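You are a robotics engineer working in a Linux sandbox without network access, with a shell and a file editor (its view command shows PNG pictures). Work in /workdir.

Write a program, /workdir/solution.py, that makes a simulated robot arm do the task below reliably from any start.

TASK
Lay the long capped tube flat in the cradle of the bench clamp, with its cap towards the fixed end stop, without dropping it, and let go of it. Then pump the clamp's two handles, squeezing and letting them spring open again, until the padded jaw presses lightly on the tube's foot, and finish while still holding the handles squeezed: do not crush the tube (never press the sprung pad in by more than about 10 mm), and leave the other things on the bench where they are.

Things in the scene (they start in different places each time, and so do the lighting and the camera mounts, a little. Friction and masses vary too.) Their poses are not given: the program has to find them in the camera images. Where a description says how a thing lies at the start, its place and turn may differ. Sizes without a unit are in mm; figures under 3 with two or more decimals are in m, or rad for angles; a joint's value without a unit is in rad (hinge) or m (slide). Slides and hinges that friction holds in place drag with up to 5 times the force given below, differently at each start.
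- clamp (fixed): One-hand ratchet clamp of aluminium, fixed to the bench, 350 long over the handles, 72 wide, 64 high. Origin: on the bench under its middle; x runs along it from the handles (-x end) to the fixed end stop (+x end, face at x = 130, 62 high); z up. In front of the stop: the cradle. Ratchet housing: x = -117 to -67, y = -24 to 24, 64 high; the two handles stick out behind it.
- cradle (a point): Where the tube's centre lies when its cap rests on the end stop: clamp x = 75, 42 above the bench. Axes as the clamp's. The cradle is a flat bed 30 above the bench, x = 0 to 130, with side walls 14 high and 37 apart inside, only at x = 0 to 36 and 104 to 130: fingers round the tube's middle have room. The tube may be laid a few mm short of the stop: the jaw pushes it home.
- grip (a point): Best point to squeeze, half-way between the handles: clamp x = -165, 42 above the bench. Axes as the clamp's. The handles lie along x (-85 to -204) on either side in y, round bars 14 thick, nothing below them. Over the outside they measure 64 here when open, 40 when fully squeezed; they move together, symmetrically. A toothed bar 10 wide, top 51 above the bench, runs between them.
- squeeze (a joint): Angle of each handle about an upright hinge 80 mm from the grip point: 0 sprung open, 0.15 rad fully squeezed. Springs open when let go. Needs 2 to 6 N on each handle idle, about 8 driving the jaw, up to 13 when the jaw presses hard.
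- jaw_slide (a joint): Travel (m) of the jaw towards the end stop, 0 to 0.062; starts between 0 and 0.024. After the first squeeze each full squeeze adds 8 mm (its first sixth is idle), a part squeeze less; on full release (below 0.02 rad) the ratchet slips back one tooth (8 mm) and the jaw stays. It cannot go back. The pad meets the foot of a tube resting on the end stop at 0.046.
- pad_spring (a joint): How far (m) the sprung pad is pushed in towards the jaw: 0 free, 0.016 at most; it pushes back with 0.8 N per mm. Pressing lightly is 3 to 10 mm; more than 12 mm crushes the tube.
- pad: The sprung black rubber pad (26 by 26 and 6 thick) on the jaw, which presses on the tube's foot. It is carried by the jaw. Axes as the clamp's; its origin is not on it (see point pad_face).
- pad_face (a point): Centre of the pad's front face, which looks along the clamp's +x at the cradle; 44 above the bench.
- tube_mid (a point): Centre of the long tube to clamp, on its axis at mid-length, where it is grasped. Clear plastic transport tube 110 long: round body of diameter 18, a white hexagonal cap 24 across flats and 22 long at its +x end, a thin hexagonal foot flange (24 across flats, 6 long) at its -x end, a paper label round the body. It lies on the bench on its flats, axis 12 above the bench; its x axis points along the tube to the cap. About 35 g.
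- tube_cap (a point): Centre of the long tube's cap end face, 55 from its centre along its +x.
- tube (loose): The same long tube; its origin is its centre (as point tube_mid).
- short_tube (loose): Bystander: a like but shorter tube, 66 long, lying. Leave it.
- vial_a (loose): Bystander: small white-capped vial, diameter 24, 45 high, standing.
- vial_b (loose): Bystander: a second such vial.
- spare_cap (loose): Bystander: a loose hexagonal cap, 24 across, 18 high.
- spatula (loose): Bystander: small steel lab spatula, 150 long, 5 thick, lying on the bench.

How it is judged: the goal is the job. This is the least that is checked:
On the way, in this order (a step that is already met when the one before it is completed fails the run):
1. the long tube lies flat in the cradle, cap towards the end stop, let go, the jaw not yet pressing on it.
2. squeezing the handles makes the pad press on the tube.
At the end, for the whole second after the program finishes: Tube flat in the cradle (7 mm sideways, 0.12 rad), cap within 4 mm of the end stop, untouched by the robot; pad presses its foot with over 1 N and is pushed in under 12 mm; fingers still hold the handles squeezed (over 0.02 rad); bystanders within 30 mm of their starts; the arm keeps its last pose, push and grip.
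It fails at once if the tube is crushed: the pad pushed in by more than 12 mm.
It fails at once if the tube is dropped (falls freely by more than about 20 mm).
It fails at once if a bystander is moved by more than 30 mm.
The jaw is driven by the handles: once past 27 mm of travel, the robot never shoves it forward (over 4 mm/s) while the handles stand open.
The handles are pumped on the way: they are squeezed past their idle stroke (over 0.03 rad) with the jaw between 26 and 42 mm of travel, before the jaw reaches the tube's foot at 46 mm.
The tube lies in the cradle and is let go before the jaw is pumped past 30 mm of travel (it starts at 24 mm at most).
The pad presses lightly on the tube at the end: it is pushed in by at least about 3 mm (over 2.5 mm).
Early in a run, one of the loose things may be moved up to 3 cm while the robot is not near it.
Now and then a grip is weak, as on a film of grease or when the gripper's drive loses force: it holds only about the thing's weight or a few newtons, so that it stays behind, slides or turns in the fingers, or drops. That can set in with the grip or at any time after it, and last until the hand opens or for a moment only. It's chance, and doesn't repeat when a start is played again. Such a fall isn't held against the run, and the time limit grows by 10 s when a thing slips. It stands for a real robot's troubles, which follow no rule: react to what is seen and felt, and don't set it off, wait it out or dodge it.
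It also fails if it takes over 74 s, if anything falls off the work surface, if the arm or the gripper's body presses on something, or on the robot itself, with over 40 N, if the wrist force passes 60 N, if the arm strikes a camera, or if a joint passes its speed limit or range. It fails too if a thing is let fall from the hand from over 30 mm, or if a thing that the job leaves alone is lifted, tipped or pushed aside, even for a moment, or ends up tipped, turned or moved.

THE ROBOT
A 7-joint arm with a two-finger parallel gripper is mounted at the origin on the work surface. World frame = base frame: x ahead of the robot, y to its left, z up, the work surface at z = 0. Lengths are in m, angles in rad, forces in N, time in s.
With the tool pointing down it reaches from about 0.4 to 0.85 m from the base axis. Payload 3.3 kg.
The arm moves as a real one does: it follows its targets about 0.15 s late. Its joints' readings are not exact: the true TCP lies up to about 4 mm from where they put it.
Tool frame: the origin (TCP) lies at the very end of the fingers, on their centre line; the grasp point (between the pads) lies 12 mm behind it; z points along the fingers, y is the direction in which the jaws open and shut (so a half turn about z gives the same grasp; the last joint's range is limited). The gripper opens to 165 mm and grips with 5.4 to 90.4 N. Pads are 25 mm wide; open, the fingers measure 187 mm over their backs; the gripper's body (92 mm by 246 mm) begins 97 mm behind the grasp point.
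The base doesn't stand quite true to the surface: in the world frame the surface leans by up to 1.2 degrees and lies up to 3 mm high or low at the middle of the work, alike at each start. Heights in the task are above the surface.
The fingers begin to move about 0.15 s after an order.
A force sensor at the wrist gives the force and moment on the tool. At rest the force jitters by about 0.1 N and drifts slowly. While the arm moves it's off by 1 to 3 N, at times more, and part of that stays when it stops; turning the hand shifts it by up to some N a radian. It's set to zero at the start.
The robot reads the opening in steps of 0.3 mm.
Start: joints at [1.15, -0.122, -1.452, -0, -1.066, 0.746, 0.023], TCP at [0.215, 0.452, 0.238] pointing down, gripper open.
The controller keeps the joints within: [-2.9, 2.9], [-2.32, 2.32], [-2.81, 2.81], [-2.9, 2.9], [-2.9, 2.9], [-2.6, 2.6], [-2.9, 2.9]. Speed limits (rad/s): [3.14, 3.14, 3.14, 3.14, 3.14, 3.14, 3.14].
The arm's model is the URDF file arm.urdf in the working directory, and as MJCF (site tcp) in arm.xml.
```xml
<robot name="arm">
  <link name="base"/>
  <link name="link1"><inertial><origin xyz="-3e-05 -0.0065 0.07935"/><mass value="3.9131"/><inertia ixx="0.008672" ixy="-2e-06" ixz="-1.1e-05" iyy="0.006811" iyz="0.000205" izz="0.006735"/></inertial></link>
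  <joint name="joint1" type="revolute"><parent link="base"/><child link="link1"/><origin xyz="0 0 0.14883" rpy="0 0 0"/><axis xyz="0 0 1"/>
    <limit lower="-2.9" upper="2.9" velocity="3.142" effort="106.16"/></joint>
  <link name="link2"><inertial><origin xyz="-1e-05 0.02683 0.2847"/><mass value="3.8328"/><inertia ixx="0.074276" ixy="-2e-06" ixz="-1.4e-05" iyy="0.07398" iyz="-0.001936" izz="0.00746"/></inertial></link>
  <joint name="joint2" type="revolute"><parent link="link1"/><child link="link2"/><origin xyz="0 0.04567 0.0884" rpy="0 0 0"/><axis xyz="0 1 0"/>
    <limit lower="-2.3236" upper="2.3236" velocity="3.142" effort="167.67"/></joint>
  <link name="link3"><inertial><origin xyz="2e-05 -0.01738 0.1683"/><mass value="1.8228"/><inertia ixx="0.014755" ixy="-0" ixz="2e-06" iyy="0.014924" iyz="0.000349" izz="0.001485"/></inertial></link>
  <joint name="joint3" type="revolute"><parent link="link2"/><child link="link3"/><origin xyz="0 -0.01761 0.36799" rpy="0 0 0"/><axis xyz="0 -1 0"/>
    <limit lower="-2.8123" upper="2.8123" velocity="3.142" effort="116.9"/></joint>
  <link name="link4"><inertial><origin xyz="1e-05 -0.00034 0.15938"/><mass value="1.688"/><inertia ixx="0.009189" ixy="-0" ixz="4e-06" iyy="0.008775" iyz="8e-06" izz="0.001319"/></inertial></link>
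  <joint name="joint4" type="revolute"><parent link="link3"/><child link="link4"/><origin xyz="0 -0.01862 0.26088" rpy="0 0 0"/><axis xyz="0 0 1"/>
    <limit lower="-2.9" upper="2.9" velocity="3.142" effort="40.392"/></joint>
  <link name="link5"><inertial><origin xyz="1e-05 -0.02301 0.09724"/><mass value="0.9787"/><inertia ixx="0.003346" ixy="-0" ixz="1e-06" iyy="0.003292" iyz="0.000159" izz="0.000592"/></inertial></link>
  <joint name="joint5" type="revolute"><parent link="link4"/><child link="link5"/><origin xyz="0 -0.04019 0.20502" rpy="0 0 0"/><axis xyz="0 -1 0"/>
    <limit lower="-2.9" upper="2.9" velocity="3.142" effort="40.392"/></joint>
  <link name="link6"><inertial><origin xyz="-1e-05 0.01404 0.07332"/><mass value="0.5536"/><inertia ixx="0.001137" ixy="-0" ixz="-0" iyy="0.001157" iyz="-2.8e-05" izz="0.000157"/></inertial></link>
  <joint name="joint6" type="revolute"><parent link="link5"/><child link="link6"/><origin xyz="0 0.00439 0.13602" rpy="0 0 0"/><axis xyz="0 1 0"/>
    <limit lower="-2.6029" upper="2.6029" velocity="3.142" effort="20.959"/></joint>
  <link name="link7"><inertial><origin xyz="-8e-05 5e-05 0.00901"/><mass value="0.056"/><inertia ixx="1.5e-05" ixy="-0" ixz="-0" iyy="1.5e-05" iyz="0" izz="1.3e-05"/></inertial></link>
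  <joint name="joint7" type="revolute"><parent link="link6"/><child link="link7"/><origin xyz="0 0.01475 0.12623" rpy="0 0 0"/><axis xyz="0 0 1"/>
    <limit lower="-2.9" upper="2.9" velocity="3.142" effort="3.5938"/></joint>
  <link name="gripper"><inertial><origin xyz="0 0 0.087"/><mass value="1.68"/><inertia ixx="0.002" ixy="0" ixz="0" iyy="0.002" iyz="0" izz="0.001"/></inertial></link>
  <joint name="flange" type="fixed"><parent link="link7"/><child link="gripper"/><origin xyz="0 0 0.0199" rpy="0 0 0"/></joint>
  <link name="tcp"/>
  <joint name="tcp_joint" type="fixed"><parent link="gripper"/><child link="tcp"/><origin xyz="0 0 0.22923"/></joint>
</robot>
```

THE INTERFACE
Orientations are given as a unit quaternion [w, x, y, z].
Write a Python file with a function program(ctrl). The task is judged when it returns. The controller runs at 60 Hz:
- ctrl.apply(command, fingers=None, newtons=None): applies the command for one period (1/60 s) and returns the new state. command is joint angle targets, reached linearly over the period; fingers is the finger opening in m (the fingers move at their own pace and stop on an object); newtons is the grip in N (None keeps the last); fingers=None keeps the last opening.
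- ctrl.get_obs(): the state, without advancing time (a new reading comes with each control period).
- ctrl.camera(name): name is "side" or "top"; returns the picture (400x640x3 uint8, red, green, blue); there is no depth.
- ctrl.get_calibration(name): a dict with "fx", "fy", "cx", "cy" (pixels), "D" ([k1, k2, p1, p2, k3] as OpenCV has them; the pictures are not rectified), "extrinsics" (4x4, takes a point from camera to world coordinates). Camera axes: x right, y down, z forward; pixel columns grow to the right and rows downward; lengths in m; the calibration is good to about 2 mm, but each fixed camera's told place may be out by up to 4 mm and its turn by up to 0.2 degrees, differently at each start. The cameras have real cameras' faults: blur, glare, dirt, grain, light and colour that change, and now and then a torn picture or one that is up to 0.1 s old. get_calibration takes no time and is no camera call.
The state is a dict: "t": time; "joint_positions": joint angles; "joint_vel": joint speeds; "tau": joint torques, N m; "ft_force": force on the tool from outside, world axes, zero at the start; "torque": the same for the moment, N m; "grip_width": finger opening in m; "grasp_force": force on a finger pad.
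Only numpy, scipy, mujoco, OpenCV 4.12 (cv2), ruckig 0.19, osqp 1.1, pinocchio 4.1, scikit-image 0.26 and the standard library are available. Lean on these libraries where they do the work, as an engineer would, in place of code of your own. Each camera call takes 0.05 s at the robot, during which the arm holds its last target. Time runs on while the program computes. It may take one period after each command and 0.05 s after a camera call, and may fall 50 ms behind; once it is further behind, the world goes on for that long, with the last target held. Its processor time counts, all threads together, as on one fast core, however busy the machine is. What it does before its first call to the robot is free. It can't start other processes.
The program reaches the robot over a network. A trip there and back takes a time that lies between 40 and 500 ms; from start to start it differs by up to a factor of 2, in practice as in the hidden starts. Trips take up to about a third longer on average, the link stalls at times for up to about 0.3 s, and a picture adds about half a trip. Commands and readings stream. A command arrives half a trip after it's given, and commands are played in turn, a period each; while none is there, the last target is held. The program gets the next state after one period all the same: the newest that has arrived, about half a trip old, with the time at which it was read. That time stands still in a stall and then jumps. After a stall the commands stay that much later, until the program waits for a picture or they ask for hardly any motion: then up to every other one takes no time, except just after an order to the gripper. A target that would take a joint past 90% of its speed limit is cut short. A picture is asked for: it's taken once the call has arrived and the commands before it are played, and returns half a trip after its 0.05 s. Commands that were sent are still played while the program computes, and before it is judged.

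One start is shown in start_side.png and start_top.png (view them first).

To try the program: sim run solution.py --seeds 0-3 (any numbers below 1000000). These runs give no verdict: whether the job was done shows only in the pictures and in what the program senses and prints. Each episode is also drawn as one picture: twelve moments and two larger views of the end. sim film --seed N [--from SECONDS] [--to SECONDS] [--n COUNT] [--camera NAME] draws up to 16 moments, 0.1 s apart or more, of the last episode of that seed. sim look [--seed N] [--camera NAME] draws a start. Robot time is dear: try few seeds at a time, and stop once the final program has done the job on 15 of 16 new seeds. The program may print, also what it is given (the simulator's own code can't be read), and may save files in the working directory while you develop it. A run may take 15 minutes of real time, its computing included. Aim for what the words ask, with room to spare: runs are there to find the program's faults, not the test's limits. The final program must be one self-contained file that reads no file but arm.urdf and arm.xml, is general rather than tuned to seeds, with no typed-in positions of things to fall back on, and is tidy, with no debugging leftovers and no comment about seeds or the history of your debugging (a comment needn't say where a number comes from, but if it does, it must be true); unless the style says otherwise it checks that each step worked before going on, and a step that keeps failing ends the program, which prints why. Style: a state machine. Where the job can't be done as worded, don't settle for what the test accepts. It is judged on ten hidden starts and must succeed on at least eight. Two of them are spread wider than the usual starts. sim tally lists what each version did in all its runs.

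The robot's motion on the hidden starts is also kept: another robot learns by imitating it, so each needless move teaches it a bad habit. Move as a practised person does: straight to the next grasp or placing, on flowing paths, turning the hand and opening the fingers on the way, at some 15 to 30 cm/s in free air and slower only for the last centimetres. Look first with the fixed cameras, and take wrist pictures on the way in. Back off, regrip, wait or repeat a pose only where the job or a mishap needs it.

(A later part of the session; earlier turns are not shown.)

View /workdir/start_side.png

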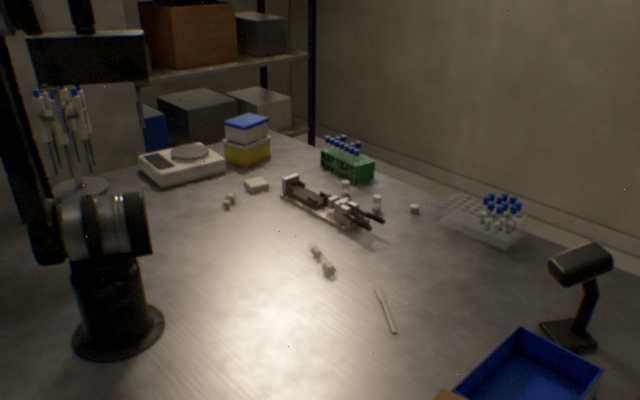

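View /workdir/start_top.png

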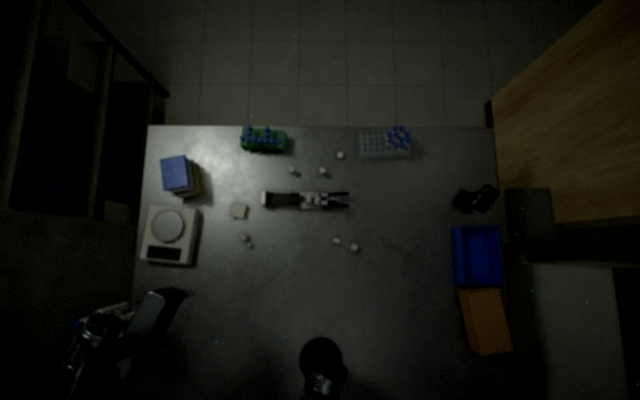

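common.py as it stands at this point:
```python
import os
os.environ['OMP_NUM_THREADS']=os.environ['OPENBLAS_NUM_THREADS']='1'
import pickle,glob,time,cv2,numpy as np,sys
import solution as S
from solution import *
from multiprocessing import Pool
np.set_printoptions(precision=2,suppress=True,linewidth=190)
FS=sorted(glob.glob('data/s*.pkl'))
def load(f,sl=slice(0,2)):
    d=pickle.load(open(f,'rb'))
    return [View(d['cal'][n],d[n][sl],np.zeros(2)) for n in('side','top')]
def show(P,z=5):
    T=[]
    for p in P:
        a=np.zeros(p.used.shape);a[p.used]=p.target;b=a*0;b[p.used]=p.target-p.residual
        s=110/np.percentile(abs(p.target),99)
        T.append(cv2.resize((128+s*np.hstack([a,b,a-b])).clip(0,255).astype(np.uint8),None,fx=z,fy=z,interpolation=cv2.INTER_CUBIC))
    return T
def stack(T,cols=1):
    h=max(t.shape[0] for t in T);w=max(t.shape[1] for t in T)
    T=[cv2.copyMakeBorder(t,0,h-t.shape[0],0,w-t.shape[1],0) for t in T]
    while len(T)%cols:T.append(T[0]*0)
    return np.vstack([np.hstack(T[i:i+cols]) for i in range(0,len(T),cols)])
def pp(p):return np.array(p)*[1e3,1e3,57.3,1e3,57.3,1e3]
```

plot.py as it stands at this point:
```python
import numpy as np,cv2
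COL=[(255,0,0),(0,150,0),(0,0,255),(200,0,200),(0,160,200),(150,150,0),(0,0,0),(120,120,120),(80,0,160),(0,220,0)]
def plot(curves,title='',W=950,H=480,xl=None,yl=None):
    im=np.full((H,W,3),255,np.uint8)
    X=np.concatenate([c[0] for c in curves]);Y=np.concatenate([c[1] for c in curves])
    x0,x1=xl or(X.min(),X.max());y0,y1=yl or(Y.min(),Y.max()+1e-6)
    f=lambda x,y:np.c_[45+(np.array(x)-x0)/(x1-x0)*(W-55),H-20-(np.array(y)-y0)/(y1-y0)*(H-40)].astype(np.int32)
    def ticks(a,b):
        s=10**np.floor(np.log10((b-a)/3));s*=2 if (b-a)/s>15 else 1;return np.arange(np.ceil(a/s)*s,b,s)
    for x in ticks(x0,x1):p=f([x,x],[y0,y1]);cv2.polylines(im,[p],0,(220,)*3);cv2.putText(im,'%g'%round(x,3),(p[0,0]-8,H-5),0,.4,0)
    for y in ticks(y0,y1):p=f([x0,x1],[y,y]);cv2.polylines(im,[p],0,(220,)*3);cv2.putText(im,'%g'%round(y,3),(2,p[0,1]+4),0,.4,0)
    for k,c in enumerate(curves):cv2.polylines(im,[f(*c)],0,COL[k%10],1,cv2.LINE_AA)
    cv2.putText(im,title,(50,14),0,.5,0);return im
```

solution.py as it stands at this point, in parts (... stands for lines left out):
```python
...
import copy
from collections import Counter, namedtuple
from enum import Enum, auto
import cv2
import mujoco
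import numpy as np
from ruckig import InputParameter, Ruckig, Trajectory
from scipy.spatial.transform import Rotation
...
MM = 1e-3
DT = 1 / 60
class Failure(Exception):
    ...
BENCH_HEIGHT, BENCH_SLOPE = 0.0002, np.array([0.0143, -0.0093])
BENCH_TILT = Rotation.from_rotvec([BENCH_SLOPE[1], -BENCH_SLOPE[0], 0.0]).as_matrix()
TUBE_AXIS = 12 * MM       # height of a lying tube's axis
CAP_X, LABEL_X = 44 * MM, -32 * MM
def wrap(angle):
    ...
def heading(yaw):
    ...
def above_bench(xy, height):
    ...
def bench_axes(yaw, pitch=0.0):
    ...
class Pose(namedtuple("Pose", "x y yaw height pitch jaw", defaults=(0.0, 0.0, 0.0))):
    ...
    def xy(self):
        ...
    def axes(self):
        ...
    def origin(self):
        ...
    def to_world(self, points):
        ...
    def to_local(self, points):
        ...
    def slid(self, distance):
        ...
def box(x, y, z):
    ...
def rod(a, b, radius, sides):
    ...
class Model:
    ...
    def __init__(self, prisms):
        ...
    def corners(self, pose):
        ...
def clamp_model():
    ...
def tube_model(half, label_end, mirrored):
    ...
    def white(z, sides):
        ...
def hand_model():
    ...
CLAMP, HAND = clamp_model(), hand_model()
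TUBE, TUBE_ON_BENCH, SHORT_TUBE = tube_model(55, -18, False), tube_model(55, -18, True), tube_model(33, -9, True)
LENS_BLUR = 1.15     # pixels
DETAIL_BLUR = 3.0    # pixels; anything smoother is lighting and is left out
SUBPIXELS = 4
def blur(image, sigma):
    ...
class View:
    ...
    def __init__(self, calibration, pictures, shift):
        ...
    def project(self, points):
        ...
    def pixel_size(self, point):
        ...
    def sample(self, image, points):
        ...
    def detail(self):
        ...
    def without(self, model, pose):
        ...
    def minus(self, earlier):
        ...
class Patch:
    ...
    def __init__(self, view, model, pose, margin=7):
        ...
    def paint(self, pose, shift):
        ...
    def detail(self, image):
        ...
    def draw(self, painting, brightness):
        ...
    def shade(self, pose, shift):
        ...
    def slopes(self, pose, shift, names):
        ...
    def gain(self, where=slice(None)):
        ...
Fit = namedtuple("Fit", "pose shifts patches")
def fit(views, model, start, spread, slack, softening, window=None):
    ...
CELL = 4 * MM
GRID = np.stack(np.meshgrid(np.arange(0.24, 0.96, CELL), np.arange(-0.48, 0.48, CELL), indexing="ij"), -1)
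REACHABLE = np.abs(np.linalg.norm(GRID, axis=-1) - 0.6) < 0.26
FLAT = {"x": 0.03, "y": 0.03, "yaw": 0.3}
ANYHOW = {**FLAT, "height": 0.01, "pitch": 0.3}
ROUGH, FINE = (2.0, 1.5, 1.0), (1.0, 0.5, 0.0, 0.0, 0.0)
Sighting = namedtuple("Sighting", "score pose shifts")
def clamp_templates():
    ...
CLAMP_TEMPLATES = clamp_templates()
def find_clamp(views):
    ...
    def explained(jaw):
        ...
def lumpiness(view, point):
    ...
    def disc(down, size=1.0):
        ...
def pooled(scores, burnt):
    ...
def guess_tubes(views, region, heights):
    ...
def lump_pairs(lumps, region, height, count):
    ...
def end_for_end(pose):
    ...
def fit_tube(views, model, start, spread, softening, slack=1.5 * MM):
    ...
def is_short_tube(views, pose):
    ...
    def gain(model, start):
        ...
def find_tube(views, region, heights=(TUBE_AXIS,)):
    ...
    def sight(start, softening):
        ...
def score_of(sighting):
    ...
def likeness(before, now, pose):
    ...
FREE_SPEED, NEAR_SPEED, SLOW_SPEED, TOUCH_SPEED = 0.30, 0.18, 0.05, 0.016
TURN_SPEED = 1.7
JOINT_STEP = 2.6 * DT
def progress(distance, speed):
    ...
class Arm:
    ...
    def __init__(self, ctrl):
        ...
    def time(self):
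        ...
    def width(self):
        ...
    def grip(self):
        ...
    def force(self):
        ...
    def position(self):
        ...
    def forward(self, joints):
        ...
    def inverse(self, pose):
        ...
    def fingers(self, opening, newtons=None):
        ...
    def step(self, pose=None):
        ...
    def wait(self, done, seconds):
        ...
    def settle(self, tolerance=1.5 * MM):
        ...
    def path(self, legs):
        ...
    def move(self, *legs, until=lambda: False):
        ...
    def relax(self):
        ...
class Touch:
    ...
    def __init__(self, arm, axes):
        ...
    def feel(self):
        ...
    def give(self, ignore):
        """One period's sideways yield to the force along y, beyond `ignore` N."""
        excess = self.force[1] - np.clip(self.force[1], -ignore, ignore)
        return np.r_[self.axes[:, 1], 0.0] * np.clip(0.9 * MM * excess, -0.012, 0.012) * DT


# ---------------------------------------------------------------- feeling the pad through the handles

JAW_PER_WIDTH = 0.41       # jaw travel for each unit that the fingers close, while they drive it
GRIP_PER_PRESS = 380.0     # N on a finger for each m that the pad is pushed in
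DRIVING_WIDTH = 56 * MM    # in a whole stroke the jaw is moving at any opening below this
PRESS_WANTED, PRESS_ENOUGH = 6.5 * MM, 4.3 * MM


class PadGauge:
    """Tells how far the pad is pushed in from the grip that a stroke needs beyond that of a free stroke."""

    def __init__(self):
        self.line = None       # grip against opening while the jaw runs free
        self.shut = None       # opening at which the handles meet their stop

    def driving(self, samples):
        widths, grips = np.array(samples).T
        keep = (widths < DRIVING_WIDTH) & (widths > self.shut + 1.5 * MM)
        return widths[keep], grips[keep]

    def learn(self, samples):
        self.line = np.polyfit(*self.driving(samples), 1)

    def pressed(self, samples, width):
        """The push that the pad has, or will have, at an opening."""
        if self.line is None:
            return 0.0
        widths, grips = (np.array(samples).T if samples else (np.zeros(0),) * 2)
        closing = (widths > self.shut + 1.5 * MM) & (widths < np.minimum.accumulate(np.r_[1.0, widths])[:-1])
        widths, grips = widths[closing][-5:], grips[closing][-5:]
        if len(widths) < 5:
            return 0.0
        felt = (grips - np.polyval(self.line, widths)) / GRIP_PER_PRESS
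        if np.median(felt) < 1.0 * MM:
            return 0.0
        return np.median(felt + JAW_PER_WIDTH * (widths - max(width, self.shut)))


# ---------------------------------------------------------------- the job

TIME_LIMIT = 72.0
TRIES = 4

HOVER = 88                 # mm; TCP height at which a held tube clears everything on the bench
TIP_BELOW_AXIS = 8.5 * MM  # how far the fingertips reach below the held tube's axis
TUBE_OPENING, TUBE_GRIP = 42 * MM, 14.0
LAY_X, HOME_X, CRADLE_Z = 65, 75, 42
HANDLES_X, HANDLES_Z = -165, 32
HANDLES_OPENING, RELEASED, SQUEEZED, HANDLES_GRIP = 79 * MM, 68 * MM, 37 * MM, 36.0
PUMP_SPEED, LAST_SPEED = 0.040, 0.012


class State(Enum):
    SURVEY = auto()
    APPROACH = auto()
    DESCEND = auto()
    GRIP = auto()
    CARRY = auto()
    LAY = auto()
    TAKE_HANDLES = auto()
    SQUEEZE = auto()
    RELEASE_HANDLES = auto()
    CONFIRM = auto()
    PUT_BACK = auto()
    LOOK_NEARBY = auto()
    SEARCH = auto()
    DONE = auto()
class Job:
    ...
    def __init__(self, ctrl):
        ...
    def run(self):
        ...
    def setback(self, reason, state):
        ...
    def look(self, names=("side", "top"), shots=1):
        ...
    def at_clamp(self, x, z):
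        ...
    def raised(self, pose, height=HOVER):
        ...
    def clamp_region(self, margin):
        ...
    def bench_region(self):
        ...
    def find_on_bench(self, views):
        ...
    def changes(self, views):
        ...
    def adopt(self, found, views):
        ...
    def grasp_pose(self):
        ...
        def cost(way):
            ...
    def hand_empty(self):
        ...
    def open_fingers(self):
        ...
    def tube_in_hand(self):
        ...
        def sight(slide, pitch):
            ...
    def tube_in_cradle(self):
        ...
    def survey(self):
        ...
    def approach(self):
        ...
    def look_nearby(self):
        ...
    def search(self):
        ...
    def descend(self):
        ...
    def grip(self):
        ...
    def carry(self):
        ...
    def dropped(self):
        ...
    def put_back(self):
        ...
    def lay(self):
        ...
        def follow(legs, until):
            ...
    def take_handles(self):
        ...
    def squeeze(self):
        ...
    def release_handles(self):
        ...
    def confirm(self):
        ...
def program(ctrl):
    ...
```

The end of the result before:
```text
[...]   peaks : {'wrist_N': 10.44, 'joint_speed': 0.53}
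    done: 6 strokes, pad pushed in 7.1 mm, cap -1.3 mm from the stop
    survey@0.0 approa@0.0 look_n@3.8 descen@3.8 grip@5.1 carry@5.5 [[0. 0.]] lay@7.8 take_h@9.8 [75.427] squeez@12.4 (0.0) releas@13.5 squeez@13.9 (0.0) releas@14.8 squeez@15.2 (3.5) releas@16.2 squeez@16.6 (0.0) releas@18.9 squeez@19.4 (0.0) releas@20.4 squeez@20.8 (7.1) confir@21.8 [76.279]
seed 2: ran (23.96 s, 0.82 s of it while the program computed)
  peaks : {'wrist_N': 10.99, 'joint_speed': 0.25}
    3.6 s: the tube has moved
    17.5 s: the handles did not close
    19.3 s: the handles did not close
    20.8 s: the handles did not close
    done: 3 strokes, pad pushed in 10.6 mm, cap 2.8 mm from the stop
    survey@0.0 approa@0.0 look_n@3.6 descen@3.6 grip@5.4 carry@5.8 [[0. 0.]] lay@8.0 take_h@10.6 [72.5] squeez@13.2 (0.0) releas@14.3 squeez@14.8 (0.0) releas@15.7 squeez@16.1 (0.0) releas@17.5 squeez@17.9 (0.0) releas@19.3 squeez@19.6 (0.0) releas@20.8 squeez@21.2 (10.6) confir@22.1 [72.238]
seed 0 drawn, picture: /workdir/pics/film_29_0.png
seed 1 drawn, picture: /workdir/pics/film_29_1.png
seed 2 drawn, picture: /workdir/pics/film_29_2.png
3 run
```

```bash
cd /workdir; cat > a3.py <<'E'
from common import *
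from plot import plot
I=[]
for sd in sys.argv[1:]:
    d=pickle.load(open('runs/s%03d.pkl'%int(sd),'rb'));L=d['log'];c=Pose(*d['clamp'])
    g=lambda k,f:np.array([l[k] for l in L if f(l['tag'])])
    tags=list(dict.fromkeys(l['tag'] for l in L if l['tag'][:2]=='sq'))
    I+=[plot([(g('grip_width',lambda x:x==k)*1e3,g('grasp_force',lambda x:x==k)) for k in tags],sd+' force vs width',xl=(36,72),yl=(0,22),W=650,H=420)]
    f=lambda x:x[:2] in('sq','re');T=g('t',f);F=g('ft_force',f)@c.axes;F-=F[0]
    I+=[plot([(T,F[:,0]),(T,F[:,1]),(T,F[:,2]),(T,g('grasp_force',f)/4),(T,(g('grip_width',f)*1e3-40)/4),(T,(g('fing',f)*1e3-40)/4),(T,c.to_local(g('cmd',f)[:,:3])[:,1]*1e3)],'F',W=800,H=420)]
    f=lambda x:x[:3]=='lay';T=g('t',f);F=g('ft_force',f)@c.axes;F-=F[0];P=c.to_local(g('cmd',f)[:,:3])*1e3
    I+=[plot([(T,F[:,0]),(T,F[:,1]),(T,F[:,2]),(T,P[:,0]-75),(T,(P[:,2]-35)/5),(T,P[:,1])],'lay',W=500,H=420)]
cv2.imwrite('v.png',stack(I,3))
E
python a3.py 0 1 2
```

View /workdir/v.png

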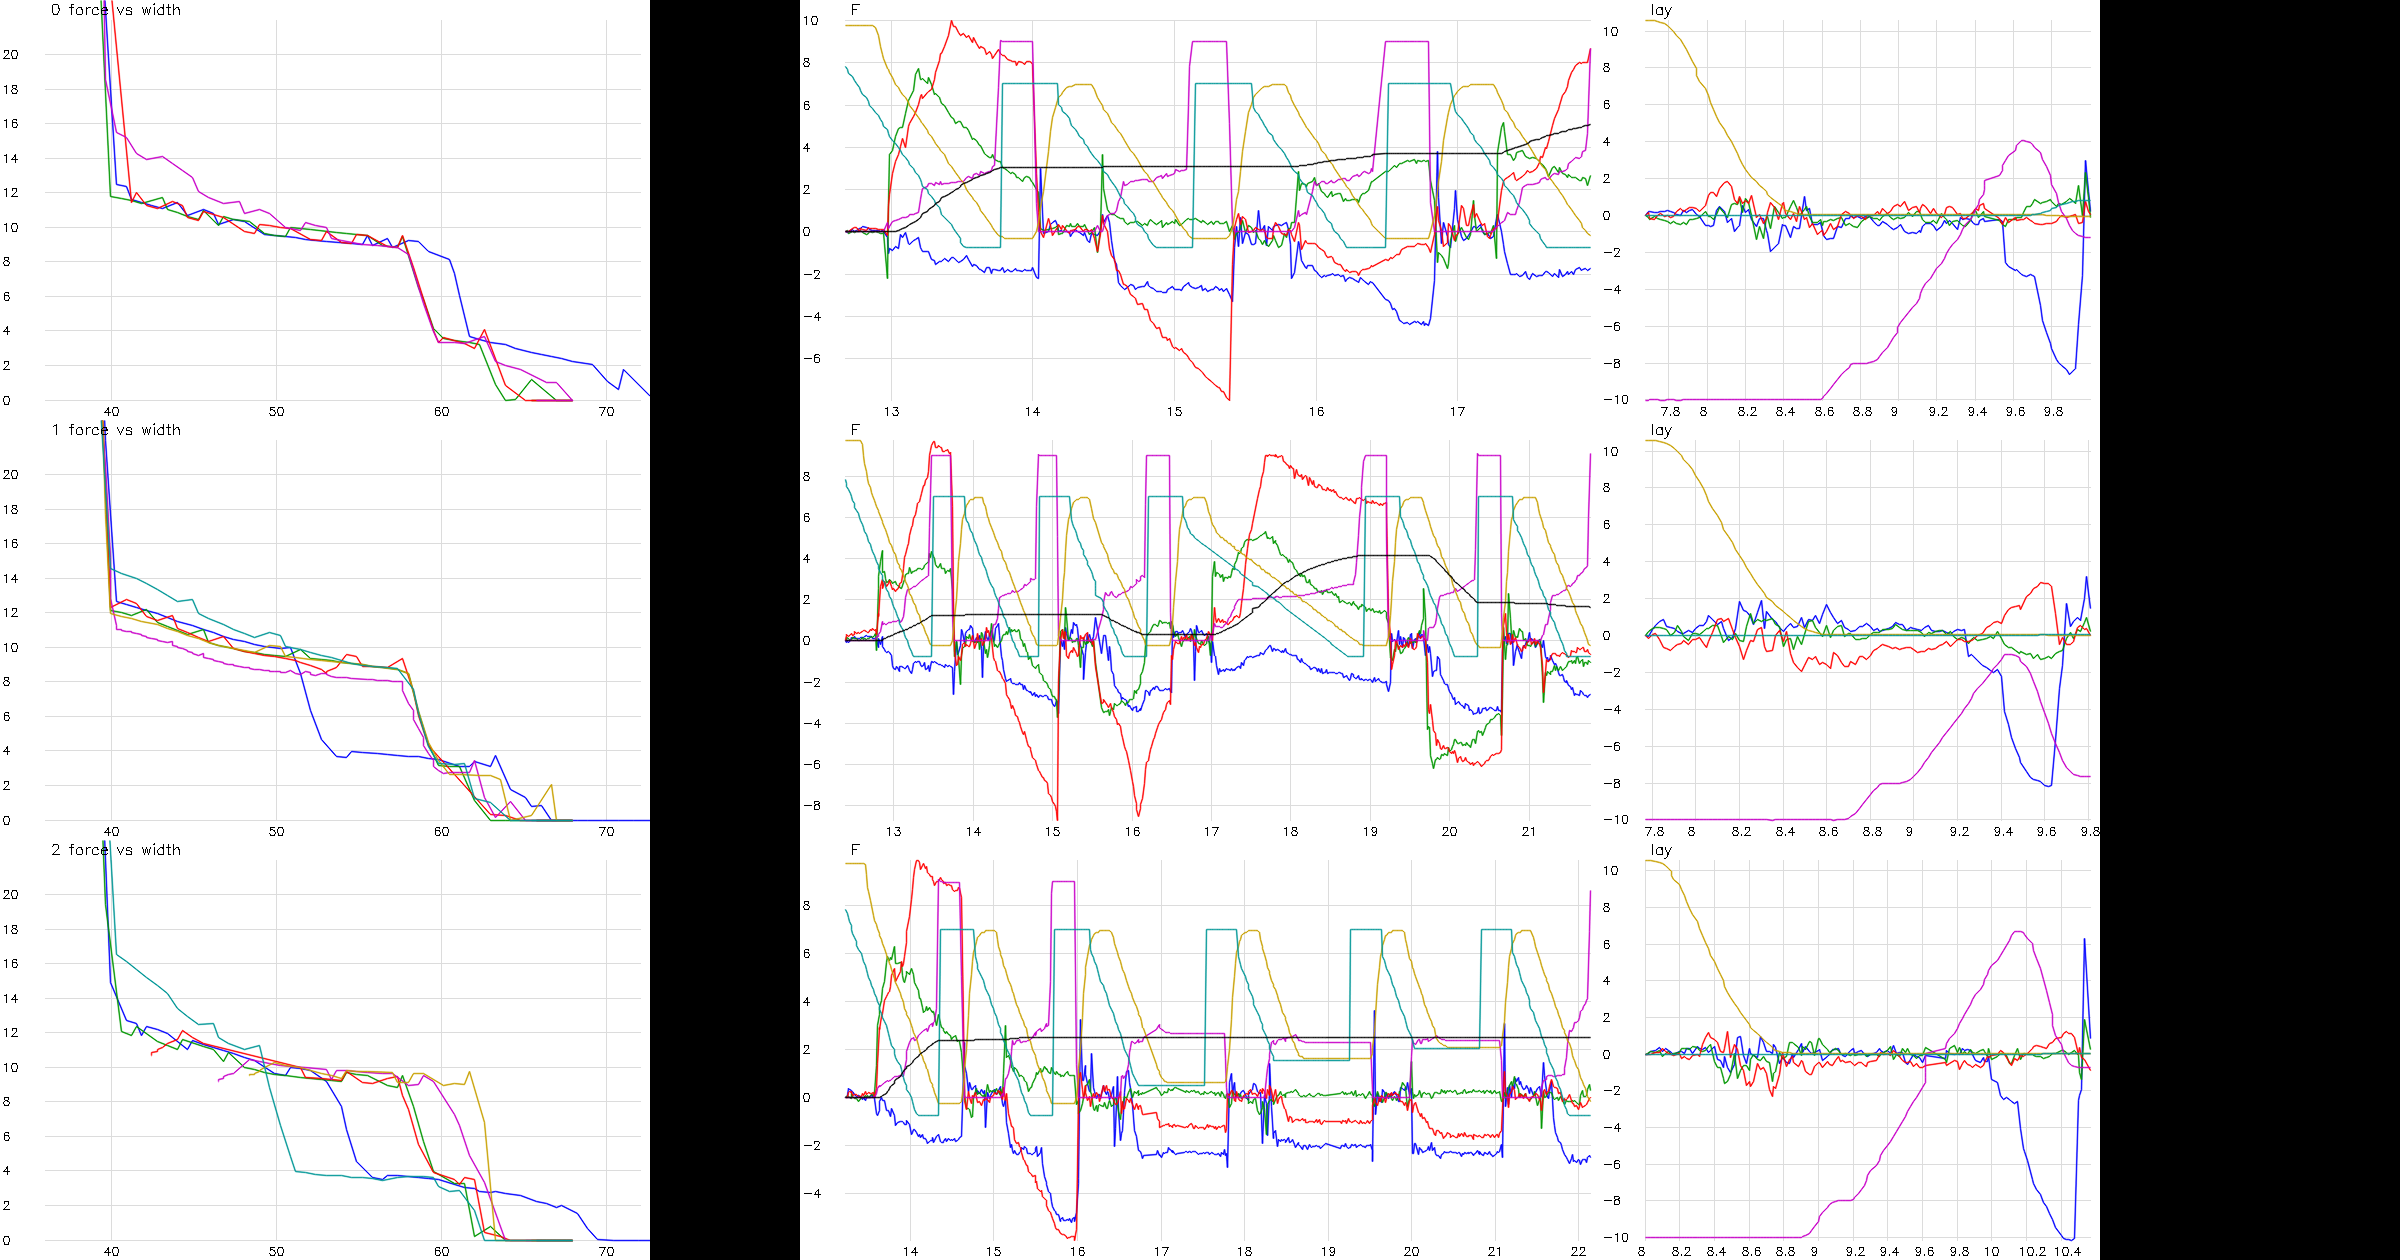

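```bash
cd /workdir; python - <<'E'
s=open('solution.py').read()
def rep(a,b):
    global s
    assert s.count(a)==1,(s.count(a),a);s=s.replace(a,b)
def between(a,b,new):
    global s
    i=s.index(a);j=s.index(b,i);s=s[:i]+new+s[j:]
between("JAW_PER_WIDTH =","# ---------------------------------------------------------------- the job",'''JAW_PER_WIDTH = 0.41       # jaw travel for each unit that the fingers close, while they drive it
GRIP_PER_PRESS = 460.0     # N on a finger for each m that the pad is pushed in
DRIVING_WIDTH = 57 * MM    # after a whole stroke, the next drives the jaw at any opening below this
PRESS_FELT, PRESS_ENOUGH, PRESS_WANTED, PRESS_MOST = 2.2 * MM, 3.8 * MM, 6.5 * MM, 9.0 * MM


class PadGauge:
    """Tells how far the pad is pushed in from the grip that a stroke needs beyond that of a free stroke.

    A stroke is a list of (opening, grip) readings.
    """

    def __init__(self):
        self.shut = 40 * MM    # opening at which the handles meet their stop
        self.free = []         # readings taken while the jaw ran free
        self.curve = None

    def driving(self, stroke):
        """The readings taken while the fingers were closing and the jaw was moving."""
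        widths, grips = np.array(stroke).T
        keep = (widths < np.minimum.accumulate(np.r_[1.0, widths[:-1]]))
        keep &= (widths < DRIVING_WIDTH) & (widths > self.shut + 2 * MM)
        if self.curve is not None:
            keep &= grips > self.curve(widths) - 1.5
        return widths[keep], grips[keep]

    def learn(self, stroke):
        self.free += zip(*self.driving(stroke))
        self.curve = np.polynomial.Polynomial.fit(*np.array(self.free).T, 2)

    def pressed(self, stroke, width):
        """The push that the pad has, or will have, at an opening; 0 until it is clearly felt."""
        if self.curve is None or not stroke:
            return 0.0
        widths, grips = self.driving(stroke)
        if len(widths) < 6:
            return 0.0
        # Fit a ramp that begins where the pad meets the tube, on a small offset.
        onsets = np.arange(self.shut, 90 * MM, 0.25 * MM)
        ramps = GRIP_PER_PRESS * JAW_PER_WIDTH * np.maximum(0, onsets[:, None] - widths)
        errors = grips - self.curve(widths) - ramps
        offsets = errors.sum(1, keepdims=True) / (len(widths) + 6)
        onset = onsets[np.argmin(((errors - offsets) ** 2).sum(1) + 6 * offsets[:, 0] ** 2)]
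        if JAW_PER_WIDTH * (onset - widths[-1]) < PRESS_FELT - JAW_PER_WIDTH * 2 * MM:
            return 0.0
        return JAW_PER_WIDTH * (onset - max(width, self.shut))


''')
open('solution.py','w').write(s)
E
cat > a4.py <<'E'
from common import *
def views(d,pre):
    P=[p for p in d['pics'] if p[0].startswith(pre)];P=[p for p in P if p[0]==P[-1][0]]
    return [View(d['cal'][n],[p[2] for p in P if p[1]==n],d['shifts'][n]) for n in('side','top') if any(p[1]==n for p in P)],P[-1][3]
def job(f):
    d=pickle.load(open(f,'rb'));L=d['log'];c=Pose(*d['clamp']);G=PadGauge();o=f[-7:-4]+' jaw0 %.1f'%(c.jaw*1e3)
    tags=list(dict.fromkeys(l['tag'] for l in L if l['tag'][:2]=='sq'));r=[]
    for k,t in enumerate(tags):
        st=list({l['t']:(l['grip_width'],l['grasp_force']) for l in L if l['tag']==t}.values());least=min(s[0] for s in st)
        if k==0:
            a=np.array(st);eng=a[a[:,1]>6.3][0,0];o+=' pred %.1f first %.1f'%(((c.jaw+(eng-least)*.41)*1e3+8*(len(tags)-1)-46),a[a[:,1]>.3][0,0]*1e3)
        if k<2:G.shut=least
        if k==1:G.learn(st)
        elif k>1:
            S.PRESS_FELT=-1;r.append(G.pressed(st,least)*1e3)
            if r[-1]<2.2 and k<len(tags)-1:G.learn(st)
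    o+=' shut %.1f gauge %s'%(G.shut*1e3,np.round(r,1))
    try:
        V,h=views(d,'conf');hand=Pose(h[0],h[1],c.yaw,h[2]-above_bench(h[:2],0)[2])
        tube=c._replace(height=.042).slid(.075)
        V=[v.without(HAND,hand).without(TUBE,tube) for v in V]
        R=[fit(V,CLAMP,c._replace(jaw=j),{'jaw':.01},.0003,(1.5,*FINE)) for j in(.047,.052,.057)]
        b=max(R,key=lambda r:sum(p.gain() for p in r.patches));o+=' seen %.1f'%(b.pose.jaw*1e3-46)
    except IndexError:pass
    import mujoco;m=mujoco.MjModel.from_xml_path('arm.xml');dd=mujoco.MjData(m)
    def fk(q):dd.qpos[:]=q;mujoco.mj_kinematics(m,dd);return dd.site_xpos[0].copy()
    la=[l for l in L if l['tag'][:3]=='lay'];F=np.array([l['ft_force'] for l in la])@c.axes;F-=F[0]
    o+=' | stop %s Fmax %s'%((c.to_local(fk(la[F[:,0].argmin()]['joint_positions']))*1e3).round(1),np.abs(F).max(0).round(1))
    if tags:o+=' centre %.1f'%(c.to_local(L[-1]['cmd'][:3])[1]*1e3)
    V,_=views(d,'look_n');V0,_=views(d,'surv');c0=find_clamp(V0);J=Job.__new__(Job);J.clamp=c;t=J.find_on_bench(V0)
    o+=' like %.2f T %.2f moved %s'%(likeness(V0[0],V[0],t.pose),t.score,(pp(Pose(*d['tube']))-pp(t.pose))[:3].round())
    return o
if __name__=='__main__':
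  with Pool(4) as p:print('\n'.join(p.map(job,['runs/s%03d.pkl'%int(a) for a in sys.argv[1:]])))
E
python a4.py 0 1 2
python - <<'E'
from common import *
from a4 import views
T=[]
for s in (0,1,2):
    d=pickle.load(open('runs/s%03d.pkl'%s,'rb'))
    for pre in('surv','look_n','carry','conf'):
        g=views(d,pre)[0][0].grey[140:290,230:430];T.append(cv2.resize((g*250/np.percentile(g,99.7)).clip(0,255).astype(np.uint8),None,fx=2.4,fy=2.4,interpolation=2))
V=load('data/s11.pkl',slice(2,3));T+=[cv2.resize(V[0].grey[160:310,230:430].astype(np.uint8),None,fx=2.4,fy=2.4),cv2.resize(V[1].grey[140:290,230:430].astype(np.uint8),None,fx=2.4,fy=2.4)]
cv2.imwrite('v.png',stack(T,4))
E
```

View /workdir/v.png

```text
000 jaw0 21.1 pred 8.0 first 71.0 shut 38.8 gauge [1.4 6.4] seen 7.7 | stop [73.9  0.8 34.7] Fmax [8.6 2.3 1.8] centre 5.1 like 0.99 T 0.96 moved [0. 0. 0.]
001 jaw0 7.2 pred 6.6 first 66.0 shut 39.1 gauge [2.5 0.  0.  7.1] seen 6.4 | stop [67.5  0.1 34.8] Fmax [8.2 1.3 2.9] centre 1.6 like 0.99 T 0.79 moved [0. 0. 0.]
002 jaw0 15.5 pred 15.7 first 68.8 shut 39.1 gauge [-1.4 -3.1 -3.8  6.5] seen 8.4 | stop [74.4  0.1 35.1] Fmax [10.1  1.9  2.3] centre 2.5 like 0.13 T 0.66 moved [15. 11.  0.]
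```

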